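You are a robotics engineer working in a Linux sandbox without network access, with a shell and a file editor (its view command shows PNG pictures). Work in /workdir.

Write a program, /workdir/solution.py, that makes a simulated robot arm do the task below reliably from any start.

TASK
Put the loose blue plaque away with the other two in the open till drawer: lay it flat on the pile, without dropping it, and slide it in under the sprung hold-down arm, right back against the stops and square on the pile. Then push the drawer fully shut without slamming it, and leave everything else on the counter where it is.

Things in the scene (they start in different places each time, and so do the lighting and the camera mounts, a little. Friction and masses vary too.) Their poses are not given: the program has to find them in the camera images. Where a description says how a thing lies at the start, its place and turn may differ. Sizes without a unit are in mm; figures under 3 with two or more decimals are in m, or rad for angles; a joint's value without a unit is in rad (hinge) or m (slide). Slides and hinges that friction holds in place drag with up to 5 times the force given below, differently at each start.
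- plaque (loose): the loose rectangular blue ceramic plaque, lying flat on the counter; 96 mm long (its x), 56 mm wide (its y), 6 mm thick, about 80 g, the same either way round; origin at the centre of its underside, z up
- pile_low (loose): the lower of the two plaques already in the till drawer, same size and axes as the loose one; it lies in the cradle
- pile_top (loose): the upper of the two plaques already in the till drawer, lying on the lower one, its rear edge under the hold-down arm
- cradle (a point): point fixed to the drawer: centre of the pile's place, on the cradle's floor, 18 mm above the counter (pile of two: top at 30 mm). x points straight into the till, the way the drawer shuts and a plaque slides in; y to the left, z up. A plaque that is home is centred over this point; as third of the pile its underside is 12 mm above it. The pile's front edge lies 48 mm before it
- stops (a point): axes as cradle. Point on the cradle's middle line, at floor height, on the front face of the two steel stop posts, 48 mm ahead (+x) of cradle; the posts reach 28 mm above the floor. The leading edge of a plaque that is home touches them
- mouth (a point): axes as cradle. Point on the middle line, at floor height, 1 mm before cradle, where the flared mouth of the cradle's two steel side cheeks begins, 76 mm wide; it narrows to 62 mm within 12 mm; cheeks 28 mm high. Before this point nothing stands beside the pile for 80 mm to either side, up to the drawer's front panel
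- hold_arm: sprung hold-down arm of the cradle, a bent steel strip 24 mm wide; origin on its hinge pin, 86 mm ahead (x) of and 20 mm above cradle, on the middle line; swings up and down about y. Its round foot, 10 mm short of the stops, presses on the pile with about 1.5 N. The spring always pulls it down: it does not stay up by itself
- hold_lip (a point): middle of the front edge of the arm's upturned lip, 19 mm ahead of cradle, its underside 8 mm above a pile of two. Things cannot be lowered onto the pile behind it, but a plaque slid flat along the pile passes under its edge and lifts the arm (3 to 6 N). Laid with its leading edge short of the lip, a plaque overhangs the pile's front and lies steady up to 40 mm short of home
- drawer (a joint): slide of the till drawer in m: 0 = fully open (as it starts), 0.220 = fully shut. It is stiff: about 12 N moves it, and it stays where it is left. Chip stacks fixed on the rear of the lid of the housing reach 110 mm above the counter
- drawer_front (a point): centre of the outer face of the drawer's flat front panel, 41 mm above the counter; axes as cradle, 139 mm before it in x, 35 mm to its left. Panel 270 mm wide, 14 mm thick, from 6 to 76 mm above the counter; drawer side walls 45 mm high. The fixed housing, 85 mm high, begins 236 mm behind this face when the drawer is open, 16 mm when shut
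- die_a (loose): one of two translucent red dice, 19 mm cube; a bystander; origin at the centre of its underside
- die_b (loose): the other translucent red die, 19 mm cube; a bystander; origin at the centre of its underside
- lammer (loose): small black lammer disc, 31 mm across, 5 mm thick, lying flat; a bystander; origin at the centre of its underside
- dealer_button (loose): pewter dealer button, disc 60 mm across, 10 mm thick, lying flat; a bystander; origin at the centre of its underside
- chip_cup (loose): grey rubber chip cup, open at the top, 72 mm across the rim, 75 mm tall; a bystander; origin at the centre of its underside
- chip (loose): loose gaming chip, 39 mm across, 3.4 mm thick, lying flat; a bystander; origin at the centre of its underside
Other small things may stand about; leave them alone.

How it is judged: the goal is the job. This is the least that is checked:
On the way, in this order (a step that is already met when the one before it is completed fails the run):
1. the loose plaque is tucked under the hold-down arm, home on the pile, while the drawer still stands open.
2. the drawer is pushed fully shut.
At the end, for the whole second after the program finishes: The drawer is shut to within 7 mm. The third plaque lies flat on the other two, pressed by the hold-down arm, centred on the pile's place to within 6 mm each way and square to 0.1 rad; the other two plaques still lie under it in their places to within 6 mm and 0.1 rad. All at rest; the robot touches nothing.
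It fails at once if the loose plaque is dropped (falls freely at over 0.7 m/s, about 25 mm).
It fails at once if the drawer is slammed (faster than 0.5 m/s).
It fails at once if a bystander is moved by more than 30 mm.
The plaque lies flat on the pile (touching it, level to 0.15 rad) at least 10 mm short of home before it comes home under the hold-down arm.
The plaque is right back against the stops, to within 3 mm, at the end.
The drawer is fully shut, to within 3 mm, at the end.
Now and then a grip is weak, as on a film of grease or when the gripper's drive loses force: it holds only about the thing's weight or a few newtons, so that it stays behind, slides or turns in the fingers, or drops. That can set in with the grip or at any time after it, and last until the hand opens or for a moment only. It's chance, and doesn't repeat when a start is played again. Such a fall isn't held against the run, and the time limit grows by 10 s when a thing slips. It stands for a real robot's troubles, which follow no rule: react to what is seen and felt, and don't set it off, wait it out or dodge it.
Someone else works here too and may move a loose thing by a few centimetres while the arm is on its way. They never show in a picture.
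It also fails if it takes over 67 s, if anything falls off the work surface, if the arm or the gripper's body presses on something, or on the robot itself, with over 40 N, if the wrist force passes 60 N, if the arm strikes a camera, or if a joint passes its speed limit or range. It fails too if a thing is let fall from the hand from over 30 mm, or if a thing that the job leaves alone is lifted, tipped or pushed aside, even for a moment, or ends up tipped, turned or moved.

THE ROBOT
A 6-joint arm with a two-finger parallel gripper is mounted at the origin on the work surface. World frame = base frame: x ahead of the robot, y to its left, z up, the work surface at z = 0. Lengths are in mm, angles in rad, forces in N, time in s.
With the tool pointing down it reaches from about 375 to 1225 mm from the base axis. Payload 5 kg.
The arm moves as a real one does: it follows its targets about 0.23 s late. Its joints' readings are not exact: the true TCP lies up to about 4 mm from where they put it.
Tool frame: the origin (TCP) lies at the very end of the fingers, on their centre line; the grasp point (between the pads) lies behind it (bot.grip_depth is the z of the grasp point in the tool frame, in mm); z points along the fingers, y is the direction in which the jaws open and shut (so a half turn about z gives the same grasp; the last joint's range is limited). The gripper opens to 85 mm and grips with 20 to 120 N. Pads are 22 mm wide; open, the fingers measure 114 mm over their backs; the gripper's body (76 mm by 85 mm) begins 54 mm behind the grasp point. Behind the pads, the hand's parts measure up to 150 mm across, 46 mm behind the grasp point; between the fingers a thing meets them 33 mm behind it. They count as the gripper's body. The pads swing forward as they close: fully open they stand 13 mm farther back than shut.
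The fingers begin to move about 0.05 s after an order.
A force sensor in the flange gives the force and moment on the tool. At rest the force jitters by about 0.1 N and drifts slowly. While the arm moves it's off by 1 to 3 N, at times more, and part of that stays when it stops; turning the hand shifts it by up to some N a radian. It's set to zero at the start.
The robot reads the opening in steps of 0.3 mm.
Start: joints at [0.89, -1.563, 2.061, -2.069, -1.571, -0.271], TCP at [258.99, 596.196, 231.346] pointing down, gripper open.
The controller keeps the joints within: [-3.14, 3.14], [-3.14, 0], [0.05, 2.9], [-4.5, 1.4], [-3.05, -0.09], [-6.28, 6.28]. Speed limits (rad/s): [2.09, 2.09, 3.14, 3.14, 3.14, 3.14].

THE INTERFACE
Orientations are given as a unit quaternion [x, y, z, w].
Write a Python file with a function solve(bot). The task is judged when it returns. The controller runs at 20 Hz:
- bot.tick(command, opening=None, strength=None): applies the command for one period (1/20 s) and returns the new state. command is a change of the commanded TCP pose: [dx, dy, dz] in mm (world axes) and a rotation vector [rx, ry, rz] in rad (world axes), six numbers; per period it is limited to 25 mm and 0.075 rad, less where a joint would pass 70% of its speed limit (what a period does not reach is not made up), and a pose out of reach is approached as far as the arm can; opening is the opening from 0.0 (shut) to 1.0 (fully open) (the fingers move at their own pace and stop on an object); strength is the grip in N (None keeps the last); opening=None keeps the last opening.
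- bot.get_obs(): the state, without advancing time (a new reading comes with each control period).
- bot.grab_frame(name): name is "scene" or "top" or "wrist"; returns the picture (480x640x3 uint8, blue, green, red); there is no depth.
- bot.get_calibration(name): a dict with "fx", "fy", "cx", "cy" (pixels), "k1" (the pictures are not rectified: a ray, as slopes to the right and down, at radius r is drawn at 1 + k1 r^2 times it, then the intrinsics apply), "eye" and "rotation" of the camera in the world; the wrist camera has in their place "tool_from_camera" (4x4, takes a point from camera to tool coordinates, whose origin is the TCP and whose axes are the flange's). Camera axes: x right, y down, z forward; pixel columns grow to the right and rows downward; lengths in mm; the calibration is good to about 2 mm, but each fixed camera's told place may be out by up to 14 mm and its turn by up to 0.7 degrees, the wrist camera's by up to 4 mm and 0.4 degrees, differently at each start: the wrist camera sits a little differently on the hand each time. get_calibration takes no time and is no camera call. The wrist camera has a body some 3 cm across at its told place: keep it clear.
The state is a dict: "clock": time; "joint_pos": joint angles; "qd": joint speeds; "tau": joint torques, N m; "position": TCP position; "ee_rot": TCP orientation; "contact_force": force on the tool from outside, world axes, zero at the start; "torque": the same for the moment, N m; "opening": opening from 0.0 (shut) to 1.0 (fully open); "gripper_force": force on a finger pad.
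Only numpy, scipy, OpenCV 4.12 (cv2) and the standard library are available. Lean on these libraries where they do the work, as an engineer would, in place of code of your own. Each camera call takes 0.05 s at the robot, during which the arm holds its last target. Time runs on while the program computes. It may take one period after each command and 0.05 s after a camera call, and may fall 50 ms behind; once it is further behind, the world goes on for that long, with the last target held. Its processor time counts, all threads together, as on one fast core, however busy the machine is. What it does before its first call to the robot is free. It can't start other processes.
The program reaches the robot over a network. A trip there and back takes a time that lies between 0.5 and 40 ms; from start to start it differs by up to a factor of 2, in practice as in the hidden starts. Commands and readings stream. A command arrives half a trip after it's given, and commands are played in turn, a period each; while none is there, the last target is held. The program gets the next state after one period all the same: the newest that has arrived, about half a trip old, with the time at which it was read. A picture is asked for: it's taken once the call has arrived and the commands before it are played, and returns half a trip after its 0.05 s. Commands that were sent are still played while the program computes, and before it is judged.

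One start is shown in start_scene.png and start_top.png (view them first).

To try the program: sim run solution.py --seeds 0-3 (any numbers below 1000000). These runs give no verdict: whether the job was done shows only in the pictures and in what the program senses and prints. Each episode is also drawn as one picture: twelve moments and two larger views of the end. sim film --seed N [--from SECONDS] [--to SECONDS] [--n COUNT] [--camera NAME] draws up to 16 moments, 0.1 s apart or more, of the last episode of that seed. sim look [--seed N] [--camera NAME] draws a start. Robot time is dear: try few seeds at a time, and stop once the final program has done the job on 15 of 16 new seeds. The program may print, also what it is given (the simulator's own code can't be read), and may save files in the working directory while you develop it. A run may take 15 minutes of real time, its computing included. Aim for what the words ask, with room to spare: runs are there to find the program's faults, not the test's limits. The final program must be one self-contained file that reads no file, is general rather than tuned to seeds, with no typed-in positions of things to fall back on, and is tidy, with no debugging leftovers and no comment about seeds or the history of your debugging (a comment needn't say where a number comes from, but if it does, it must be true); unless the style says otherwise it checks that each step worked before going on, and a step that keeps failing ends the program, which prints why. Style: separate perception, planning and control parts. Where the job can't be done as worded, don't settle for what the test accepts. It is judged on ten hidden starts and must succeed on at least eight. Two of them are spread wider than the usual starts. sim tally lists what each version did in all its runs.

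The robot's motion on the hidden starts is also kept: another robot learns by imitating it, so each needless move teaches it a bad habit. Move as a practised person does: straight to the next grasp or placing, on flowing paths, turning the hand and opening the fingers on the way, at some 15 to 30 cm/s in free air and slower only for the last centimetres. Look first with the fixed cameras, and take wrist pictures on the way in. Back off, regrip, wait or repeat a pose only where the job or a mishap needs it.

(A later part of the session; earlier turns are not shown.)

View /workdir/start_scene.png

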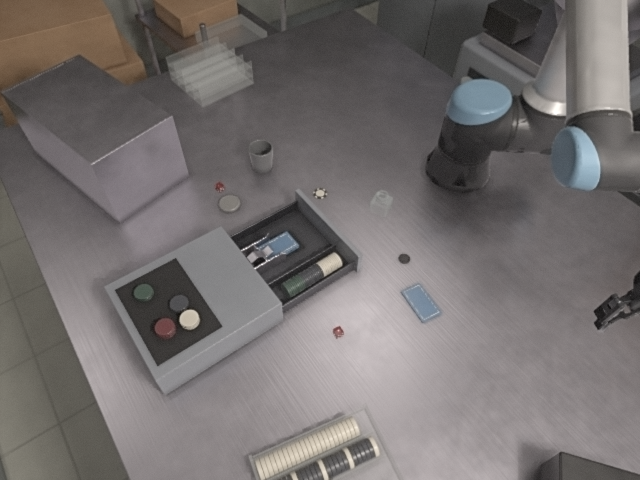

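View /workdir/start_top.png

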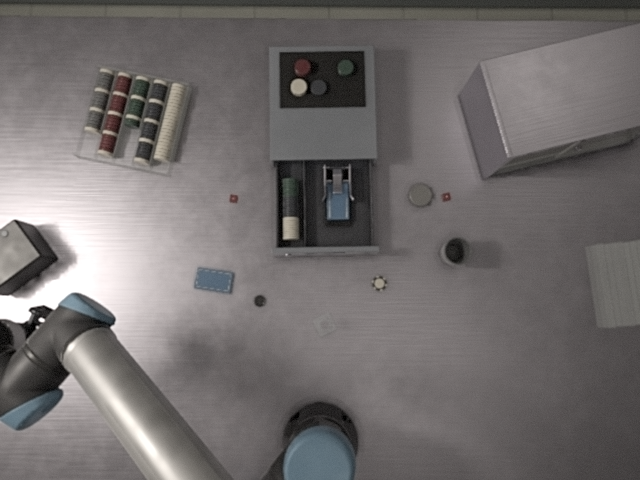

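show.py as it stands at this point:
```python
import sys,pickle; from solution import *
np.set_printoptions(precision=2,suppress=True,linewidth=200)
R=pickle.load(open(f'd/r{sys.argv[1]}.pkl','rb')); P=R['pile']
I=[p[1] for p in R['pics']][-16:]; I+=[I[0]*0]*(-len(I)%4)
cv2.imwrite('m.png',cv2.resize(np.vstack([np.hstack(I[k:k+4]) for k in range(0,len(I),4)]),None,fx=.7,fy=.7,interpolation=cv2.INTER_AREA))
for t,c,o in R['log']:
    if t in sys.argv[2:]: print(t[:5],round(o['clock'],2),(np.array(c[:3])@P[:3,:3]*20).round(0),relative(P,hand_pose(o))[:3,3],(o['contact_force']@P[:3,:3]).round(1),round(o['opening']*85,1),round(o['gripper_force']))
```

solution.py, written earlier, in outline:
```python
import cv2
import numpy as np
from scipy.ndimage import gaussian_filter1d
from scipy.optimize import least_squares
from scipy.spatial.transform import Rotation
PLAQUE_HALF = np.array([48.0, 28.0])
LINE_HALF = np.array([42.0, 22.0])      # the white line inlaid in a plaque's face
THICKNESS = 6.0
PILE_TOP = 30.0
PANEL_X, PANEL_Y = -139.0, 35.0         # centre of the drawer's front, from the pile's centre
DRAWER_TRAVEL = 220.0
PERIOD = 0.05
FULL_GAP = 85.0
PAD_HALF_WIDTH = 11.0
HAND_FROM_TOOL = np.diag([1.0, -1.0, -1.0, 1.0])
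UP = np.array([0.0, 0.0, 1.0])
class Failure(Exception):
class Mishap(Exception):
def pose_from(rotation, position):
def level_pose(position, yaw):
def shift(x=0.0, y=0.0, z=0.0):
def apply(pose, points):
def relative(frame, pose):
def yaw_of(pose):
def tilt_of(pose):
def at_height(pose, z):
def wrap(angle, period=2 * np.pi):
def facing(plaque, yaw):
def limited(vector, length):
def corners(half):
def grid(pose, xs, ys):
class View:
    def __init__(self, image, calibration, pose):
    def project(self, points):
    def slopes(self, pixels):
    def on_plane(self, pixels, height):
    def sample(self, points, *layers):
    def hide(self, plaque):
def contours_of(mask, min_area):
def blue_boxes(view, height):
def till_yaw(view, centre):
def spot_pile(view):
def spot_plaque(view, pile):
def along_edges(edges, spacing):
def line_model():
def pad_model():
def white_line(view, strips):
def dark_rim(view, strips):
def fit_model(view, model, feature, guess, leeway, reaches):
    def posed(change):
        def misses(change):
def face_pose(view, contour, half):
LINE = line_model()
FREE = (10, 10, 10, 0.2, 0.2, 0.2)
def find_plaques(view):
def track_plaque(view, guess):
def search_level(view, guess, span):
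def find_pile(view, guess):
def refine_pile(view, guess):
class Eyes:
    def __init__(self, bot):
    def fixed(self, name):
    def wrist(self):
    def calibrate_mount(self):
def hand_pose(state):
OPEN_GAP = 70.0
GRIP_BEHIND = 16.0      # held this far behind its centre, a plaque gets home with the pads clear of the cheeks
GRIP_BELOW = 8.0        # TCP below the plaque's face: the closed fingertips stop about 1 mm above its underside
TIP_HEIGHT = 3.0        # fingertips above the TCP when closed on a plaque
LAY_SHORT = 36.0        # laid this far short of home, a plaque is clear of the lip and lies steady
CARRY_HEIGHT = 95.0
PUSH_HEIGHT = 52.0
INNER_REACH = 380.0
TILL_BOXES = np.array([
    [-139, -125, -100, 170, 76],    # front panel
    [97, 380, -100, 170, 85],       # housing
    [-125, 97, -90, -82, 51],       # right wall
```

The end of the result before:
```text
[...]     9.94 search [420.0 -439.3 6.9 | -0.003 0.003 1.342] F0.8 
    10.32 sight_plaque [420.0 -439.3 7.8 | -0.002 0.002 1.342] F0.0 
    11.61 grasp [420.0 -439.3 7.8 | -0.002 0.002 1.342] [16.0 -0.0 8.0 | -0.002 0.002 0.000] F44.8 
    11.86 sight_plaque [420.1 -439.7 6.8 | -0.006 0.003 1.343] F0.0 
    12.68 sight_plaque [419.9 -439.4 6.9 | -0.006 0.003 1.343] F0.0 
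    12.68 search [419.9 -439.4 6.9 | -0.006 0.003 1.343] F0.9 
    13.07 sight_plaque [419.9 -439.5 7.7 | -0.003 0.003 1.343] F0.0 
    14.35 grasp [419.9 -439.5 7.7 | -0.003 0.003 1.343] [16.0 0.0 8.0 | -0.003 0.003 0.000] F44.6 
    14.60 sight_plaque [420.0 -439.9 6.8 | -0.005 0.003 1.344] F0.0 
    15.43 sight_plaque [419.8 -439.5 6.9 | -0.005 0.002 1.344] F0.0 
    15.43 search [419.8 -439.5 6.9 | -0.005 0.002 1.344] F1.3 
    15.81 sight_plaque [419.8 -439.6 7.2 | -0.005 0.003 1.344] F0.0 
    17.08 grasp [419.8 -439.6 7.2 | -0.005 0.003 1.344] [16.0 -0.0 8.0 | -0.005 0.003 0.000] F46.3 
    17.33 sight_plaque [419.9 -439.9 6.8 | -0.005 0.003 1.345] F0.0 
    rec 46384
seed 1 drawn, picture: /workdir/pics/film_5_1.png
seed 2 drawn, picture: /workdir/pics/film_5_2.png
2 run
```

```bash
cd /workdir; python3 show.py 46384 grasp carry give_up_hold| sed -n 95,130p; python3 show.py 63585 grasp carry lay slide_home shut_drawer | awk 'NR>40 && (NR<66 || NR>108) && (NR<200 || NR%2==0)'
```

View /workdir/pics/film_5_1.png

```text
grasp 5.07 [ -0.   4. -60.] [ -91.62 -521.4     1.46] [-0.1 -0.1 -0.4] 70.1 0
grasp 5.12 [ -0.   4. -57.] [ -91.31 -521.64   -0.97] [ 0.1 -0.4 -0.1] 70.1 0
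grasp 5.17 [ -0.   3. -53.] [ -91.1  -521.78   -3.34] [ 0.2 -0.3  0.2] 70.1 0
grasp 5.22 [ -0.   3. -49.] [ -90.96 -521.81   -5.81] [-0.2 -0.3  0.1] 70.1 0
grasp 5.27 [ -0.   3. -45.] [ -90.89 -521.77   -8.35] [ 0.3 -0.1  0.3] 70.1 0
grasp 5.32 [ -0.   3. -41.] [ -90.85 -521.67  -10.9 ] [ 0.3  0.4 -0.1] 70.1 0
grasp 5.37 [ -0.   2. -37.] [ -90.84 -521.55  -13.41] [-0.4  0.5  0.2] 70.1 0
grasp 5.42 [ -0.   2. -33.] [ -90.84 -521.42  -15.82] [-0.6  0.5  0.6] 70.1 0
grasp 5.47 [ -0.   2. -29.] [ -90.85 -521.29  -18.11] [-0.1 -0.1  0.2] 70.1 0
grasp 5.52 [ -0.   2. -25.] [ -90.86 -521.16  -20.25] [-0.5  0.   0.5] 70.1 0
grasp 5.57 [ -0.   1. -21.] [ -90.88 -521.03  -22.22] [-0.2  0.3  0.4] 70.1 0
grasp 5.62 [ -0.   1. -17.] [ -90.89 -520.92  -24.  ] [-0.  -0.   0.4] 70.1 0
grasp 5.67 [ -0.   1. -13.] [ -90.9  -520.82  -25.61] [ 0.3 -0.2  0. ] 70.1 0
grasp 5.72 [-0.  1. -9.] [ -90.92 -520.72  -27.02] [ 0.4 -0.3  0.6] 70.1 0
grasp 5.77 [-0.  0. -5.] [ -90.93 -520.64  -28.24] [ 0.3 -0.5  0.8] 70.1 0
grasp 5.82 [0. 0. 0.] [ -90.94 -520.58  -29.26] [ 0.2 -0.1  0.4] 70.1 0
grasp 5.87 [0. 0. 0.] [ -90.95 -520.52  -30.09] [ 0.  -0.5  0.6] 70.1 0
grasp 5.92 [0. 0. 0.] [ -90.96 -520.47  -30.71] [-0.2 -0.   0.6] 70.1 0
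grasp 5.97 [0. 0. 0.] [ -90.96 -520.45  -31.16] [-0.2  0.1  0.5] 70.1 0
grasp 6.02 [0. 0. 0.] [ -90.96 -520.43  -31.46] [-0.1  0.2  0.5] 70.1 0
grasp 6.07 [0. 0. 0.] [ -90.95 -520.43  -31.67] [-0.1  0.2  0.5] 67.7 0
grasp 6.12 [0. 0. 0.] [ -90.95 -520.42  -31.81] [-0.1  0.2  0.4] 60.6 0
grasp 6.17 [0. 0. 0.] [ -90.91 -520.48  -31.83] [-7.6 12.1 42.3] 53.9 56
carry 6.22 [ 0.  0. 45.] [ -90.62 -520.88  -31.45] [-1.   2.3 12.6] 53.6 61
carry 6.27 [  7.  -9. -33.] [ -90.62 -520.88  -31.44] [-0.5  1.9 11.3] 53.6 61
give_ 6.32 [0. 0. 0.] [ -90.66 -520.82  -31.3 ] [ 0.6 -0.4  1.5] 53.6 63
give_ 6.37 [0. 0. 0.] [ -90.76 -520.68  -31.29] [ 0.5 -0.1  1. ] 53.6 63
give_ 6.42 [0. 0. 0.] [ -90.76 -520.68  -31.3 ] [-0.2  0.8  2.4] 53.6 63
give_ 6.55 [-4.  6.  2.] [ -90.64 -520.84  -31.31] [-0.3  0.8  3.2] 53.6 63
give_ 6.6 [-2.  3.  1.] [ -90.62 -520.88  -31.31] [-0.8  0.6  3.4] 53.6 63
give_ 6.65 [0. 0. 0.] [ -90.65 -520.86  -31.32] [-0.3 -0.1  1.9] 53.6 63
give_ 6.7 [0. 0. 0.] [ -90.67 -520.82  -31.3 ] [ 0.5 -0.4  1.1] 53.6 63
give_ 6.75 [0. 0. 0.] [ -90.7  -520.77  -31.27] [ 0.6 -0.2  0.9] 53.6 63
give_ 6.8 [0. 0. 0.] [ -90.74 -520.71  -31.25] [ 0.8 -0.3  0.7] 53.6 63
grasp 7.28 [ 0. -0. 45.] [ -90.92 -520.45  -30.16] [-0.1 -0.1  0.5] 70.1 0
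grasp 7.33 [ 0. -0. 90.] [ -90.93 -520.44  -30.1 ] [-0.2  0.  -0. ] 70.1 0
grasp 2.4 [  0.   1. -34.] [-170.03  387.38  -13.64] [0.6 0.6 0.5] 70.1 0
grasp 2.45 [  0.   1. -30.] [-170.    387.4   -15.96] [0.5 0.6 0.2] 70.1 0
grasp 2.5 [  0.   1. -26.] [-169.99  387.46  -18.16] [0.4 0.8 0. ] 70.1 0
grasp 2.55 [  0.   1. -22.] [-169.99  387.52  -20.22] [ 0.3  0.7 -0. ] 70.1 0
grasp 2.6 [  0.   1. -18.] [-169.96  387.57  -22.12] [ 0.3  0.8 -0.1] 70.1 0
grasp 2.65 [  0.   1. -14.] [-169.94  387.62  -23.84] [0.5 0.8 0.4] 70.1 0
grasp 2.7 [  0.   0. -10.] [-169.93  387.66  -25.38] [0.3 0.5 0.3] 70.1 0
grasp 2.75 [ 0.  0. -6.] [-169.92  387.71  -26.73] [0.5 0.5 0.1] 70.1 0
grasp 2.8 [0. 0. 0.] [-169.92  387.75  -27.88] [0.3 0.8 0.1] 70.1 0
grasp 2.85 [0. 0. 0.] [-169.91  387.79  -28.84] [0.6 0.6 0.2] 70.1 0
grasp 2.9 [0. 0. 0.] [-169.91  387.81  -29.6 ] [ 0.1  0.7 -0. ] 70.1 0
grasp 2.95 [0. 0. 0.] [-169.91  387.84  -30.16] [0.  0.6 0. ] 70.1 0
grasp 3.0 [0. 0. 0.] [-169.91  387.85  -30.54] [-0.2  0.6  0.3] 70.1 0
grasp 3.05 [0. 0. 0.] [-169.9   387.87  -30.8 ] [0.2 0.5 0.2] 69.6 0
grasp 3.1 [0. 0. 0.] [-169.89  387.88  -30.98] [0.  0.8 0.4] 63.1 0
grasp 3.15 [0. 0. 0.] [-169.89  387.88  -31.1 ] [0.3 1.  0.5] 55.8 0
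grasp 3.2 [0. 0. 0.] [-169.35  388.14  -30.72] [-2.6 -0.9 15.6] 53.3 60
carry 3.25 [ 0. -0. 45.] [-169.31  388.16  -30.72] [-3.  -1.2 16.7] 53.3 60
carry 3.3 [ 0. -0. 90.] [-169.31  388.16  -30.72] [-3.8 -1.7 17.4] 53.3 60
carry 3.35 [  0.  -0. 135.] [-169.36  388.14  -30.59] [0.6 0.8 6.2] 53.3 62
carry 3.4 [  0.  -0. 180.] [-169.69  387.97  -30.11] [ 0.1  0.4 -1. ] 53.1 63
carry 3.45 [  0.  -0. 225.] [-169.99  387.83  -28.53] [ 0.2  0.8 -1.5] 53.1 63
carry 3.5 [  0.  -0. 261.] [-170.07  387.78  -25.42] [ 0.7  0.8 -2.9] 53.1 63
carry 3.55 [  0.  -0. 239.] [-170.06  387.78  -20.6 ] [ 0.9  1.  -2.9] 53.1 63
carry 3.6 [  0.  -0. 216.] [-169.98  387.81  -13.96] [ 0.7  0.2 -3.3] 53.1 63
carry 5.99 [  20. -132.  -68.] [-64.71  54.88  50.77] [-5.9  0.3 -0.5] 53.1 63
carry 6.04 [  17. -117.  -60.] [-63.73  48.62  47.63] [-4.3  0.1 -0.3] 53.1 63
carry 6.09 [ 14. -97. -49.] [-62.75  42.23  44.4 ] [-4.4  1.  -0.7] 53.1 63
carry 6.14 [ 11. -77. -39.] [-61.79  35.83  41.16] [-4.6  0.9 -0.8] 53.1 63
carry 6.19 [  8. -57. -29.] [-60.87  29.61  37.99] [-4.7  1.  -1. ] 53.1 63
carry 6.24 [  5. -37. -19.] [-60.03  23.77  35.02] [-4.7  0.7 -0.3] 53.1 63
carry 6.29 [  2. -16.  -8.] [-59.3   18.49  32.32] [-4.6  0.3 -1.1] 53.1 63
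lay 6.44 [ 11.  -4. -51.] [-57.79   7.19  26.58] [-4.2  0.4 -1. ] 53.1 63
lay 6.49 [ 12.  -1. -54.] [-57.53   5.06  25.47] [-4.2 -0.3 -1.3] 53.1 63
lay 6.54 [ 11.  -1. -50.] [-57.27   3.55  24.52] [-4.4  0.5 -0.7] 53.1 63
lay 6.59 [ 10.  -1. -46.] [-56.94   2.48  23.33] [-4.3  0.3 -0.6] 53.1 63
lay 6.64 [  9.  -1. -43.] [-56.57   1.74  21.8 ] [-4.4  0.3 -0.3] 53.1 63
lay 6.69 [  8.  -1. -39.] [-56.17   1.24  19.97] [-4.9  0.3  0.2] 53.1 63
lay 6.74 [  8.  -1. -35.] [-55.74   0.89  17.98] [-4.7 -0.1 -0.2] 53.1 63
lay 6.79 [  7.  -1. -31.] [-55.31   0.65  15.93] [-4.5  0.3 -0.9] 53.1 63
lay 6.84 [  6.  -0. -27.] [-54.87   0.48  13.89] [-4.7  0.8 -1.2] 53.1 63
lay 6.89 [  5.  -0. -23.] [-54.46   0.38  11.93] [-4.6  0.1 -0.8] 53.1 63
lay 6.94 [  4.  -0. -19.] [-54.07   0.31  10.08] [-4.2  0.7 -0.5] 53.1 63
lay 6.99 [  3.  -0. -15.] [-53.71   0.22   8.38] [-4.1  0.3 -0.5] 53.1 63
lay 7.04 [  2.  -0. -11.] [-53.38   0.16   6.84] [-4.1  0.2 -0.8] 53.1 63
lay 7.09 [ 2. -0. -7.] [-53.09   0.12   5.47] [-4.6  0.  -0.7] 53.1 63
lay 7.14 [ 1. -0. -3.] [-52.84   0.08   4.28] [-4.8  0.2 -0.5] 53.1 63
lay 7.19 [-0.  0. -3.] [-52.63   0.06   3.28] [-5.1  0.2 -0.7] 53.1 63
lay 7.24 [-0.  0. -3.] [-52.45   0.04   2.47] [-4.8 -0.  -1. ] 53.1 63
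lay 7.29 [-0.  0. -3.] [-52.32   0.03   1.83] [-4.9 -0.2 -0.5] 53.1 63
lay 7.34 [-0.  0. -3.] [-52.22   0.02   1.34] [-5.   0.3 -0.4] 53.1 63
lay 7.39 [-0.  0. -3.] [-52.15   0.01   0.95] [-5.  -0.2 -0.4] 53.1 63
lay 7.44 [-0.  0. -3.] [-52.1    0.     0.63] [-5.3  0.1 -0.3] 53.1 63
lay 7.49 [-0.  0. -3.] [-52.07   0.     0.36] [-5.1  0.1 -0.5] 53.1 63
lay 7.54 [-0.  0. -3.] [-52.04  -0.     0.12] [-5.3  0.2 -0.4] 53.1 63
lay 7.59 [-0.  0. -3.] [-52.02  -0.    -0.1 ] [-5.2  0.1 -0.4] 53.1 63
lay 7.64 [-0.  0. -3.] [-52.01  -0.    -0.3 ] [-5.   0.  -0.4] 53.1 63
lay 7.69 [-0.  0. -3.] [-52.01  -0.    -0.49] [-5.   0.1 -0.5] 53.1 63
lay 7.74 [-0.  0. -3.] [-52.    -0.    -0.68] [-5.3  0.2  1.7] 53.1 63
lay 7.79 [-1.  1. 18.] [-51.92  -0.03  -0.79] [-6.6  0.4  5.7] 53.1 64
slide 7.84 [45. -0. -0.] [-51.82  -0.08  -0.86] [-7.7  1.1  9. ] 53.1 64
slide 7.89 [45. -0. -0.] [-51.74  -0.1   -0.87] [-7.7  0.8  9.3] 53.1 64
slide 7.94 [45. -0. -0.] [-51.58  -0.1   -0.83] [-7.2 -0.   7.5] 53.1 64
slide 7.99 [45. -0. -0.] [-51.02  -0.09  -0.78] [-6.4  0.1  6. ] 53.1 64
slide 8.04 [45. -0. -0.] [-50.03  -0.06  -0.74] [-6.5 -0.   4.2] 53.1 64
slide 8.09 [45. -0. -0.] [-48.66  -0.05  -0.7 ] [-6.1  0.3  3.5] 53.1 63
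slide 8.14 [45. -0. -0.] [-47.02  -0.05  -0.68] [-5.6  0.5  3. ] 53.1 63
slide 8.19 [45. -0. -0.] [-45.19  -0.04  -0.66] [-5.6  0.8  2. ] 53.1 63
slide 8.24 [43. -0. -0.] [-43.21  -0.04  -0.65] [-6.1  0.8  1.7] 53.1 63
slide 8.29 [40. -0. -0.] [-41.15  -0.04  -0.64] [-6.4  0.4  2.4] 53.1 63
slide 8.34 [37. -0. -0.] [-39.03  -0.05  -0.64] [-5.5 -0.3  1.6] 53.1 63
slide 8.39 [34. -0. -0.] [-36.96  -0.04  -0.66] [-8.   0.2  4.1] 53.1 64
slide 8.44 [31. -0. -0.] [-34.88  -0.04  -0.66] [-8.2  0.5  3.6] 53.1 64
slide 8.49 [28. -0. -0.] [-32.85  -0.04  -0.66] [-7.9  0.4  4.2] 53.1 64
slide 8.54 [25. -0. -0.] [-30.91  -0.05  -0.65] [-8.6  0.5  4.4] 53.1 64
slide 8.59 [22. -0. -0.] [-29.08  -0.05  -0.65] [-8.7  0.5  5. ] 53.1 64
slide 8.64 [19. -0. -0.] [-27.37  -0.06  -0.64] [-9.4  0.4  5.7] 53.1 64
slide 8.69 [16. -0. -0.] [-25.8   -0.06  -0.64] [-9.7  0.2  6.3] 53.1 64
slide 8.74 [13. -0. -0.] [-24.33  -0.06  -0.62] [-7.2  0.1  4. ] 53.1 64
slide 8.79 [10. -0. -0.] [-23.    -0.07  -0.61] [-7.2  0.7  4. ] 53.1 64
slide 8.84 [ 7. -0. -0.] [-21.84  -0.07  -0.61] [-7.4  0.1  4.6] 53.1 64
slide 8.89 [ 4. -0. -0.] [-20.84  -0.07  -0.6 ] [-7.6  0.1  4.6] 53.1 64
slide 8.94 [ 3. -0.  0.] [-19.98  -0.07  -0.6 ] [-7.9  0.2  4.4] 53.1 64
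slide 8.99 [ 3. -0. -0.] [-19.27  -0.07  -0.6 ] [-7.6  0.5  4.3] 53.1 64
slide 9.04 [ 3.  0. -0.] [-18.7   -0.07  -0.6 ] [-7.6  0.2  4.3] 53.1 64
slide 9.09 [ 3.  0. -0.] [-18.25  -0.07  -0.6 ] [-7.5  0.1  4.4] 53.1 64
slide 9.14 [ 3.  0. -0.] [-17.89  -0.07  -0.6 ] [-7.5  0.1  4.9] 53.1 64
slide 9.19 [ 3.  0. -0.] [-17.59  -0.07  -0.6 ] [-7.5 -0.   5. ] 53.1 64
slide 9.24 [ 3.  0. -0.] [-17.33  -0.06  -0.6 ] [-7.6  0.3  4.8] 53.1 64
slide 9.29 [ 3. -0. -0.] [-17.1   -0.06  -0.59] [-7.7  0.7  4.9] 53.1 64
slide 9.34 [ 3.  0. -0.] [-16.88  -0.06  -0.59] [-7.9  0.2  4.9] 53.1 64
slide 9.39 [ 3. -0.  0.] [-16.68  -0.06  -0.59] [-7.8  0.4  4.8] 53.1 64
slide 9.44 [ 3. -0.  0.] [-16.49  -0.06  -0.59] [-7.9  0.2  4.9] 53.1 64
slide 9.49 [3. 0. 0.] [-16.31  -0.06  -0.59] [-7.7  0.4  4.8] 53.1 64
slide 9.54 [ 3. -0. -0.] [-16.12  -0.06  -0.59] [-7.5  0.4  4.8] 53.1 64
slide 9.59 [ 3.  0. -0.] [-15.95  -0.06  -0.59] [-7.6  0.4  5.1] 53.1 64
slide 9.64 [ 3.  0. -0.] [-15.77  -0.06  -0.59] [-7.5  0.2  5. ] 53.1 64
slide 9.69 [3. 0. 0.] [-15.59  -0.06  -0.59] [-7.3  0.4  5.1] 53.1 64
slide 9.74 [ 3.  0. -0.] [-15.41  -0.06  -0.59] [-7.5  0.3  5.6] 53.1 64
slide 9.79 [ 3.  0. -0.] [-15.24  -0.06  -0.59] [-7.7  0.2  5.3] 53.1 64
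slide 9.84 [ 3.  0. -0.] [-15.06  -0.06  -0.59] [-7.8  0.3  5.3] 53.1 64
slide 9.89 [ 3.  0. -0.] [-14.88  -0.06  -0.59] [-7.7  0.2  5.2] 53.1 64
slide 9.94 [ 3.  0. -0.] [-14.71  -0.06  -0.59] [-8.   0.4  5. ] 53.1 64
slide 9.99 [ 3. -0. -0.] [-14.53  -0.06  -0.59] [-8.4  0.2  5. ] 53.1 64
slide 10.04 [ 3.  0. -0.] [-14.46  -0.06  -0.62] [-12.3  -0.    9.7] 53.1 64
slide 10.09 [-20.  -1.   1.] [-14.4   -0.05  -0.65] [-15.3   0.3  13. ] 53.1 65
slide 10.14 [0. 0. 0.] [-14.35  -0.05  -0.67] [-17.2   0.   15.4] 53.1 65
slide 10.19 [0. 0. 0.] [-14.3   -0.05  -0.66] [-10.9   1.    0.5] 53.9 47
slide 10.24 [0. 0. 0.] [-14.25  -0.01  -0.73] [-5.   0.1  0.2] 60.1 0
slide 10.29 [0. 0. 0.] [-14.17  -0.07  -0.65] [-4.8 -0.  -0. ] 67.1 0
shut_ 10.43 [ 0. -0. 45.] [-14.33  -0.06  -0.63] [-5.   0.1  0.3] 70.1 0
shut_ 10.48 [ 0. -0. 90.] [-14.37  -0.06  -0.62] [-5.   0.1  0.2] 70.1 0
shut_ 10.53 [  0.  -0. 135.] [-14.47  -0.04  -0.47] [-4.9  0.1 -0.6] 70.1 0
shut_ 10.58 [  0.  -0. 180.] [-14.52  -0.02   0.29] [-4.6  0.2 -0.8] 70.1 0
shut_ 10.63 [  0.  -0. 207.] [-14.59   0.01   2.07] [-4.6  0.1 -1.5] 70.1 0
shut_ 10.68 [  0.  -0. 184.] [-14.63   0.02   5.25] [-5.  -0.3 -1.2] 70.1 0
shut_ 10.73 [-40.   4. 164.] [-14.6   -0.02  10.02] [-4.6 -0.  -1.4] 70.1 0
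shut_ 10.83 [-116.   13.  117.] [-14.48  -0.14  23.42] [-4.5  1.2 -0.6] 63.1 0
shut_ 10.93 [-189.   21.   64.] [-16.45  -0.04  38.63] [-3.7  0.2  0.1] 48.5 0
shut_ 11.03 [-255.   28.    4.] [-23.34   0.66  52.37] [-3.7  0.1  0.6] 33.3 0
shut_ 11.13 [-274.   31.  -20.] [-36.47   2.04  62.55] [-3.4  0.1  0.2] 18.1 0
shut_ 11.23 [-229.   26.  -17.] [-55.82   4.05  68.11] [-3.8  0.4  0.7] 3.2 0
shut_ 11.33 [-185.   21.  -14.] [-79.08   6.55  69.87] [-4.1  1.2  0.6] 0.0 0
shut_ 11.43 [-140.   16.  -10.] [-102.4     9.14   69.67] [-5.4 -0.3 -0.7] 0.0 0
shut_ 11.53 [-91.  11. -45.] [-123.32   11.54   68.67] [-4.9 -0.7  0. ] 0.0 0
shut_ 11.63 [ -29.    6. -110.] [-140.63   13.59   67.32] [-5.6  0.1  0.2] 0.0 0
shut_ 11.73 [  23.    0. -139.] [-153.44   15.17   64.06] [-4.8 -0.   0.3] 0.0 0
shut_ 11.83 [ 16.   0. -95.] [-161.03   16.25   56.83] [-5.2 -0.2  1.5] 0.0 0
shut_ 11.93 [29.  0. -6.] [-163.99   16.82   46.81] [-4.6 -0.1  0.8] 0.0 0
shut_ 12.03 [29.  0. -6.] [-164.4    17.17   37.45] [-4.3 -0.3 -0.1] 0.0 0
shut_ 12.13 [29.  0. -6.] [-163.32   17.36   31.5 ] [-4.8  0.2 -0.3] 0.0 0
shut_ 12.23 [29.  0. -6.] [-161.17   17.43   28.33] [-5.1  0.8  0.3] 0.0 0
shut_ 12.33 [29.  0. -6.] [-158.56   17.45   26.57] [-4.7 -0.3  0.4] 0.0 0
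shut_ 12.43 [29.  0. -6.] [-155.77   17.46   25.44] [-5.2 -0.3  0.7] 0.0 0
shut_ 12.53 [29.  0. -6.] [-152.9    17.47   24.59] [-5.1  0.3  0.7] 0.0 0
shut_ 12.63 [74.  0. -4.] [-149.99   17.47   23.86] [-5.1  0.6  0.9] 0.0 0
shut_ 12.73 [140.   0.  -0.] [-147.14   17.49   23.08] [-21.9   0.   15.6] 0.0 8
shut_ 12.83 [140.   0.  -0.] [-142.01   17.53   22.48] [-18.5   0.2  12.7] -0.0 7
shut_ 12.93 [140.   0.  -0.] [-132.87   17.54   22.25] [-18.    2.6  12.7] -0.0 7
shut_ 13.03 [140.   0.  -0.] [-121.24   17.55   22.13] [-18.5   3.8  12.5] -0.0 7
shut_ 13.13 [140.   0.  -0.] [-108.35   17.58   22.04] [-17.9   5.   12.1] -0.0 7
shut_ 13.23 [140.   0.  -0.] [-94.85  17.61  21.96] [-17.3   5.5  10.9] -0.0 7
shut_ 13.33 [140.   0.  -0.] [-81.08  17.64  21.89] [-17.4   5.8  10.4] -0.0 7
shut_ 13.43 [140.   0.  -0.] [-67.18  17.67  21.82] [-18.2   6.2  10.3] -0.0 7
shut_ 13.53 [140.   0.  -0.] [-53.23  17.7   21.75] [-18.2   6.2   9.8] -0.0 7
shut_ 13.63 [131.   0.  -0.] [-39.26  17.74  21.68] [-17.9   6.1   9.5] -0.0 7
shut_ 13.73 [119.   0.  -0.] [-25.34  17.76  21.62] [-17.9   7.    9.4] -0.0 7
shut_ 13.83 [107.   0.  -0.] [-11.82  17.78  21.56] [-17.3   6.5   8.8] -0.0 6
shut_ 13.93 [95.  0. -0.] [ 0.9  17.81 21.51] [-17.7   6.8   9.1] -0.0 6
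shut_ 14.03 [83.  0. -0.] [12.62 17.83 21.46] [-17.5   6.4   9.3] -0.0 6
shut_ 14.13 [71.  0. -0.] [23.21 17.85 21.41] [-17.3   6.4   9.2] -0.0 6
shut_ 14.23 [59.  0. -0.] [32.66 17.86 21.43] [-17.3   6.   10.2] -0.0 6
shut_ 14.33 [47.  0. -0.] [40.91 17.86 21.37] [-17.5   5.5   9.8] -0.0 6
shut_ 14.43 [35.  0. -0.] [47.95 17.87 21.34] [-17.1   6.1   8.9] -0.0 6
shut_ 14.53 [23.  0. -0.] [53.78 17.89 21.31] [-17.    6.1   9.1] -0.0 6
shut_ 14.63 [11.  0. -0.] [58.42 17.9  21.29] [-16.6   5.9   9.2] -0.0 6
shut_ 14.73 [ 3.  0. -0.] [61.86 17.91 21.28] [-16.8   5.8   9.5] -0.0 6
shut_ 14.83 [ 3.  0. -0.] [64.14 17.9  21.28] [-16.5   5.6   9.4] -0.0 6
shut_ 14.93 [ 3.  0. -0.] [65.44 17.91 21.28] [-17.2   5.9   9.7] -0.0 6
shut_ 15.03 [ 3.  0. -0.] [66.23 17.91 21.28] [-17.    5.4   9.8] -0.0 6
shut_ 15.13 [ 3.  0. -0.] [66.77 17.92 21.28] [-17.1   5.3  10. ] -0.0 6
shut_ 15.23 [ 3.  0. -0.] [67.21 17.92 21.28] [-17.3   5.5   9.8] -0.0 6
shut_ 15.33 [ 3.  0. -0.] [67.6  17.92 21.28] [-17.1   5.4   9.4] -0.0 6
shut_ 15.43 [ 3.  0. -0.] [67.96 17.92 21.28] [-17.    5.4   9.9] -0.0 6
shut_ 15.53 [ 3.  0. -0.] [68.32 17.93 21.29] [-17.1   5.5   9.5] -0.0 6
shut_ 15.63 [ 3.  0. -0.] [68.67 17.93 21.29] [-17.2   5.3   9.3] -0.0 6
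shut_ 15.73 [ 3.  0. -0.] [69.02 17.93 21.29] [-17.1   5.7   9.4] -0.0 6
shut_ 15.83 [ 3.  0. -0.] [69.38 17.93 21.29] [-17.3   5.7   9.6] -0.0 6
shut_ 15.93 [ 3.  0. -0.] [69.73 17.94 21.29] [-17.5   5.8   9.7] -0.0 6
shut_ 16.03 [ 3.  0. -0.] [70.08 17.94 21.29] [-18.    5.7   9.6] -0.0 6
shut_ 16.13 [ 3.  0. -0.] [70.43 17.94 21.29] [-17.7   5.7   9.7] -0.0 6
shut_ 16.23 [ 3.  0. -0.] [70.78 17.94 21.29] [-17.6   5.7   9.9] -0.0 6
shut_ 16.33 [ 3.  0. -0.] [71.13 17.94 21.3 ] [-17.4   5.8  10. ] -0.0 6
shut_ 16.43 [ 3.  0. -0.] [71.48 17.94 21.3 ] [-17.5   5.7  10.1] -0.0 6
shut_ 16.53 [ 3.  0. -0.] [71.83 17.95 21.3 ] [-17.4   6.1   9.8] -0.0 6
shut_ 16.63 [ 3.  0. -0.] [72.18 17.95 21.3 ] [-17.4   6.    9.9] -0.0 6
shut_ 16.73 [ 3.  0. -0.] [72.34 17.95 21.27] [-26.2   5.9  18.9] -0.0 10
shut_ 16.83 [-39.  -0.  23.] [72.4  17.96 21.26] [-33.6   5.8  25.4] -0.0 14
shut_ 16.93 [-112.   -0.   68.] [72.22 17.97 21.35] [-13.2   3.1   4.2] -0.0 4
shut_ 17.03 [-74.  -0.  44.] [70.36 17.79 22.81] [-3.8 -0.1 -0.1] 0.0 0
shut_ 17.13 [-35.  -0.  21.] [64.49 17.85 26.11] [-4.6  0.9 -0. ] 0.0 0
shut_ 17.23 [0. 0. 0.] [57.91 17.88 30.13] [-4.4  0.3 -0.2] 0.0 0
shut_ 17.33 [0. 0. 0.] [52.77 17.91 33.2 ] [-4.9 -0.  -0.8] 0.0 0
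```

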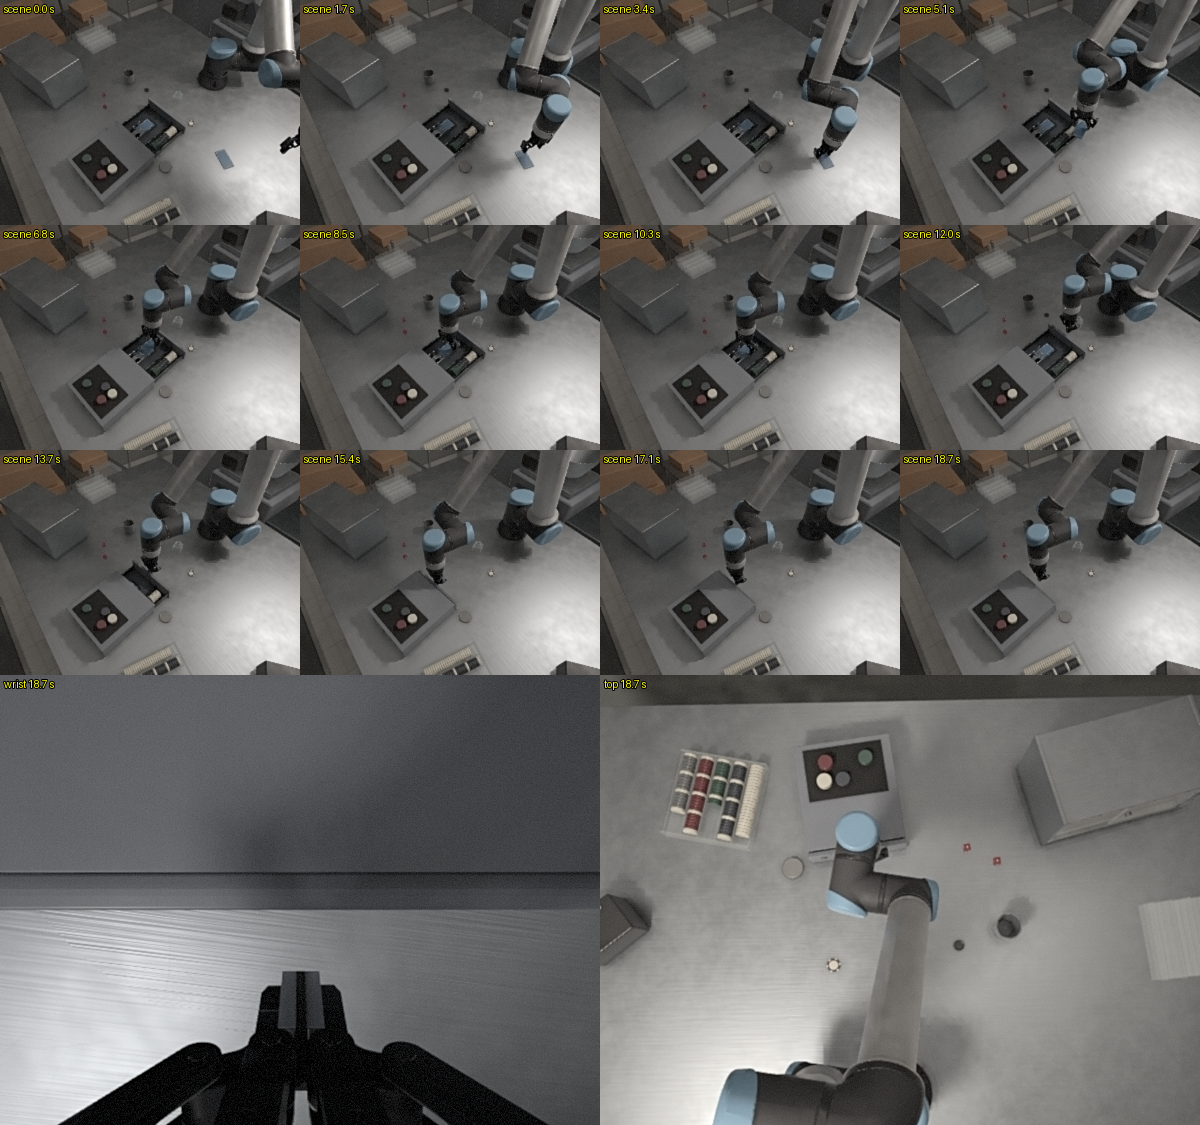

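```bash
cd /workdir; cat > t4.py <<'E'
import sys,pickle; from solution import *
from scipy.interpolate import CubicSpline
np.set_printoptions(precision=2,suppress=True,linewidth=200)
for k,true in (('63585',[361.5,424.68,6.52]),('46384',[420.0,-439.25,6.9])):
    R=pickle.load(open(f'd/r{k}.pkl','rb'))
    S={o['clock']:o for o in [l[2] for l in R['log']]+[p[3] for p in R['pics']]}; T=sorted(S)
    sp=CubicSpline(T,[hand_pose(S[t]) for t in T])
    for n,im,a,b,tag in R['pics']:
        if tag!='grasp':continue
        p=find_plaques(View(im,R['cal']['wrist'],R['mount']))[0]
        ts=np.arange(a['clock']-.05,b['clock']+.02,.001); e=np.linalg.norm((sp(ts)@p)[:,:3,3]-true,axis=1); t=ts[e.argmin()]
        print(k,'since before %.3f until after %.3f'%(t-a['clock'],b['clock']-t),e.min().round(2),sp(t,1)[:3,3])
E
python3 t4.py
```

```text
63585 since before 0.042 until after 0.058 0.66 [  68.86 -143.73 -116.7 ]
63585 since before 0.042 until after 0.050 0.12 [  21.6   -33.9  -105.31]
46384 since before 0.022 until after 0.061 0.25 [  11.25 -184.73  -26.01]
46384 since before 0.022 until after 0.061 0.22 [  12.65  -16.65 -111.16]
46384 since before 0.021 until after 0.062 0.06 [ 0.87 -1.51 69.97]
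46384 since before 0.020 until after 0.063 0.06 [ 0.63 -1.35 64.24]
46384 since before 0.021 until after 0.062 0.2 [ 0.59 -1.39 63.95]
46384 since before 0.020 until after 0.055 0.34 [ 0.61 -1.34 64.06]
```

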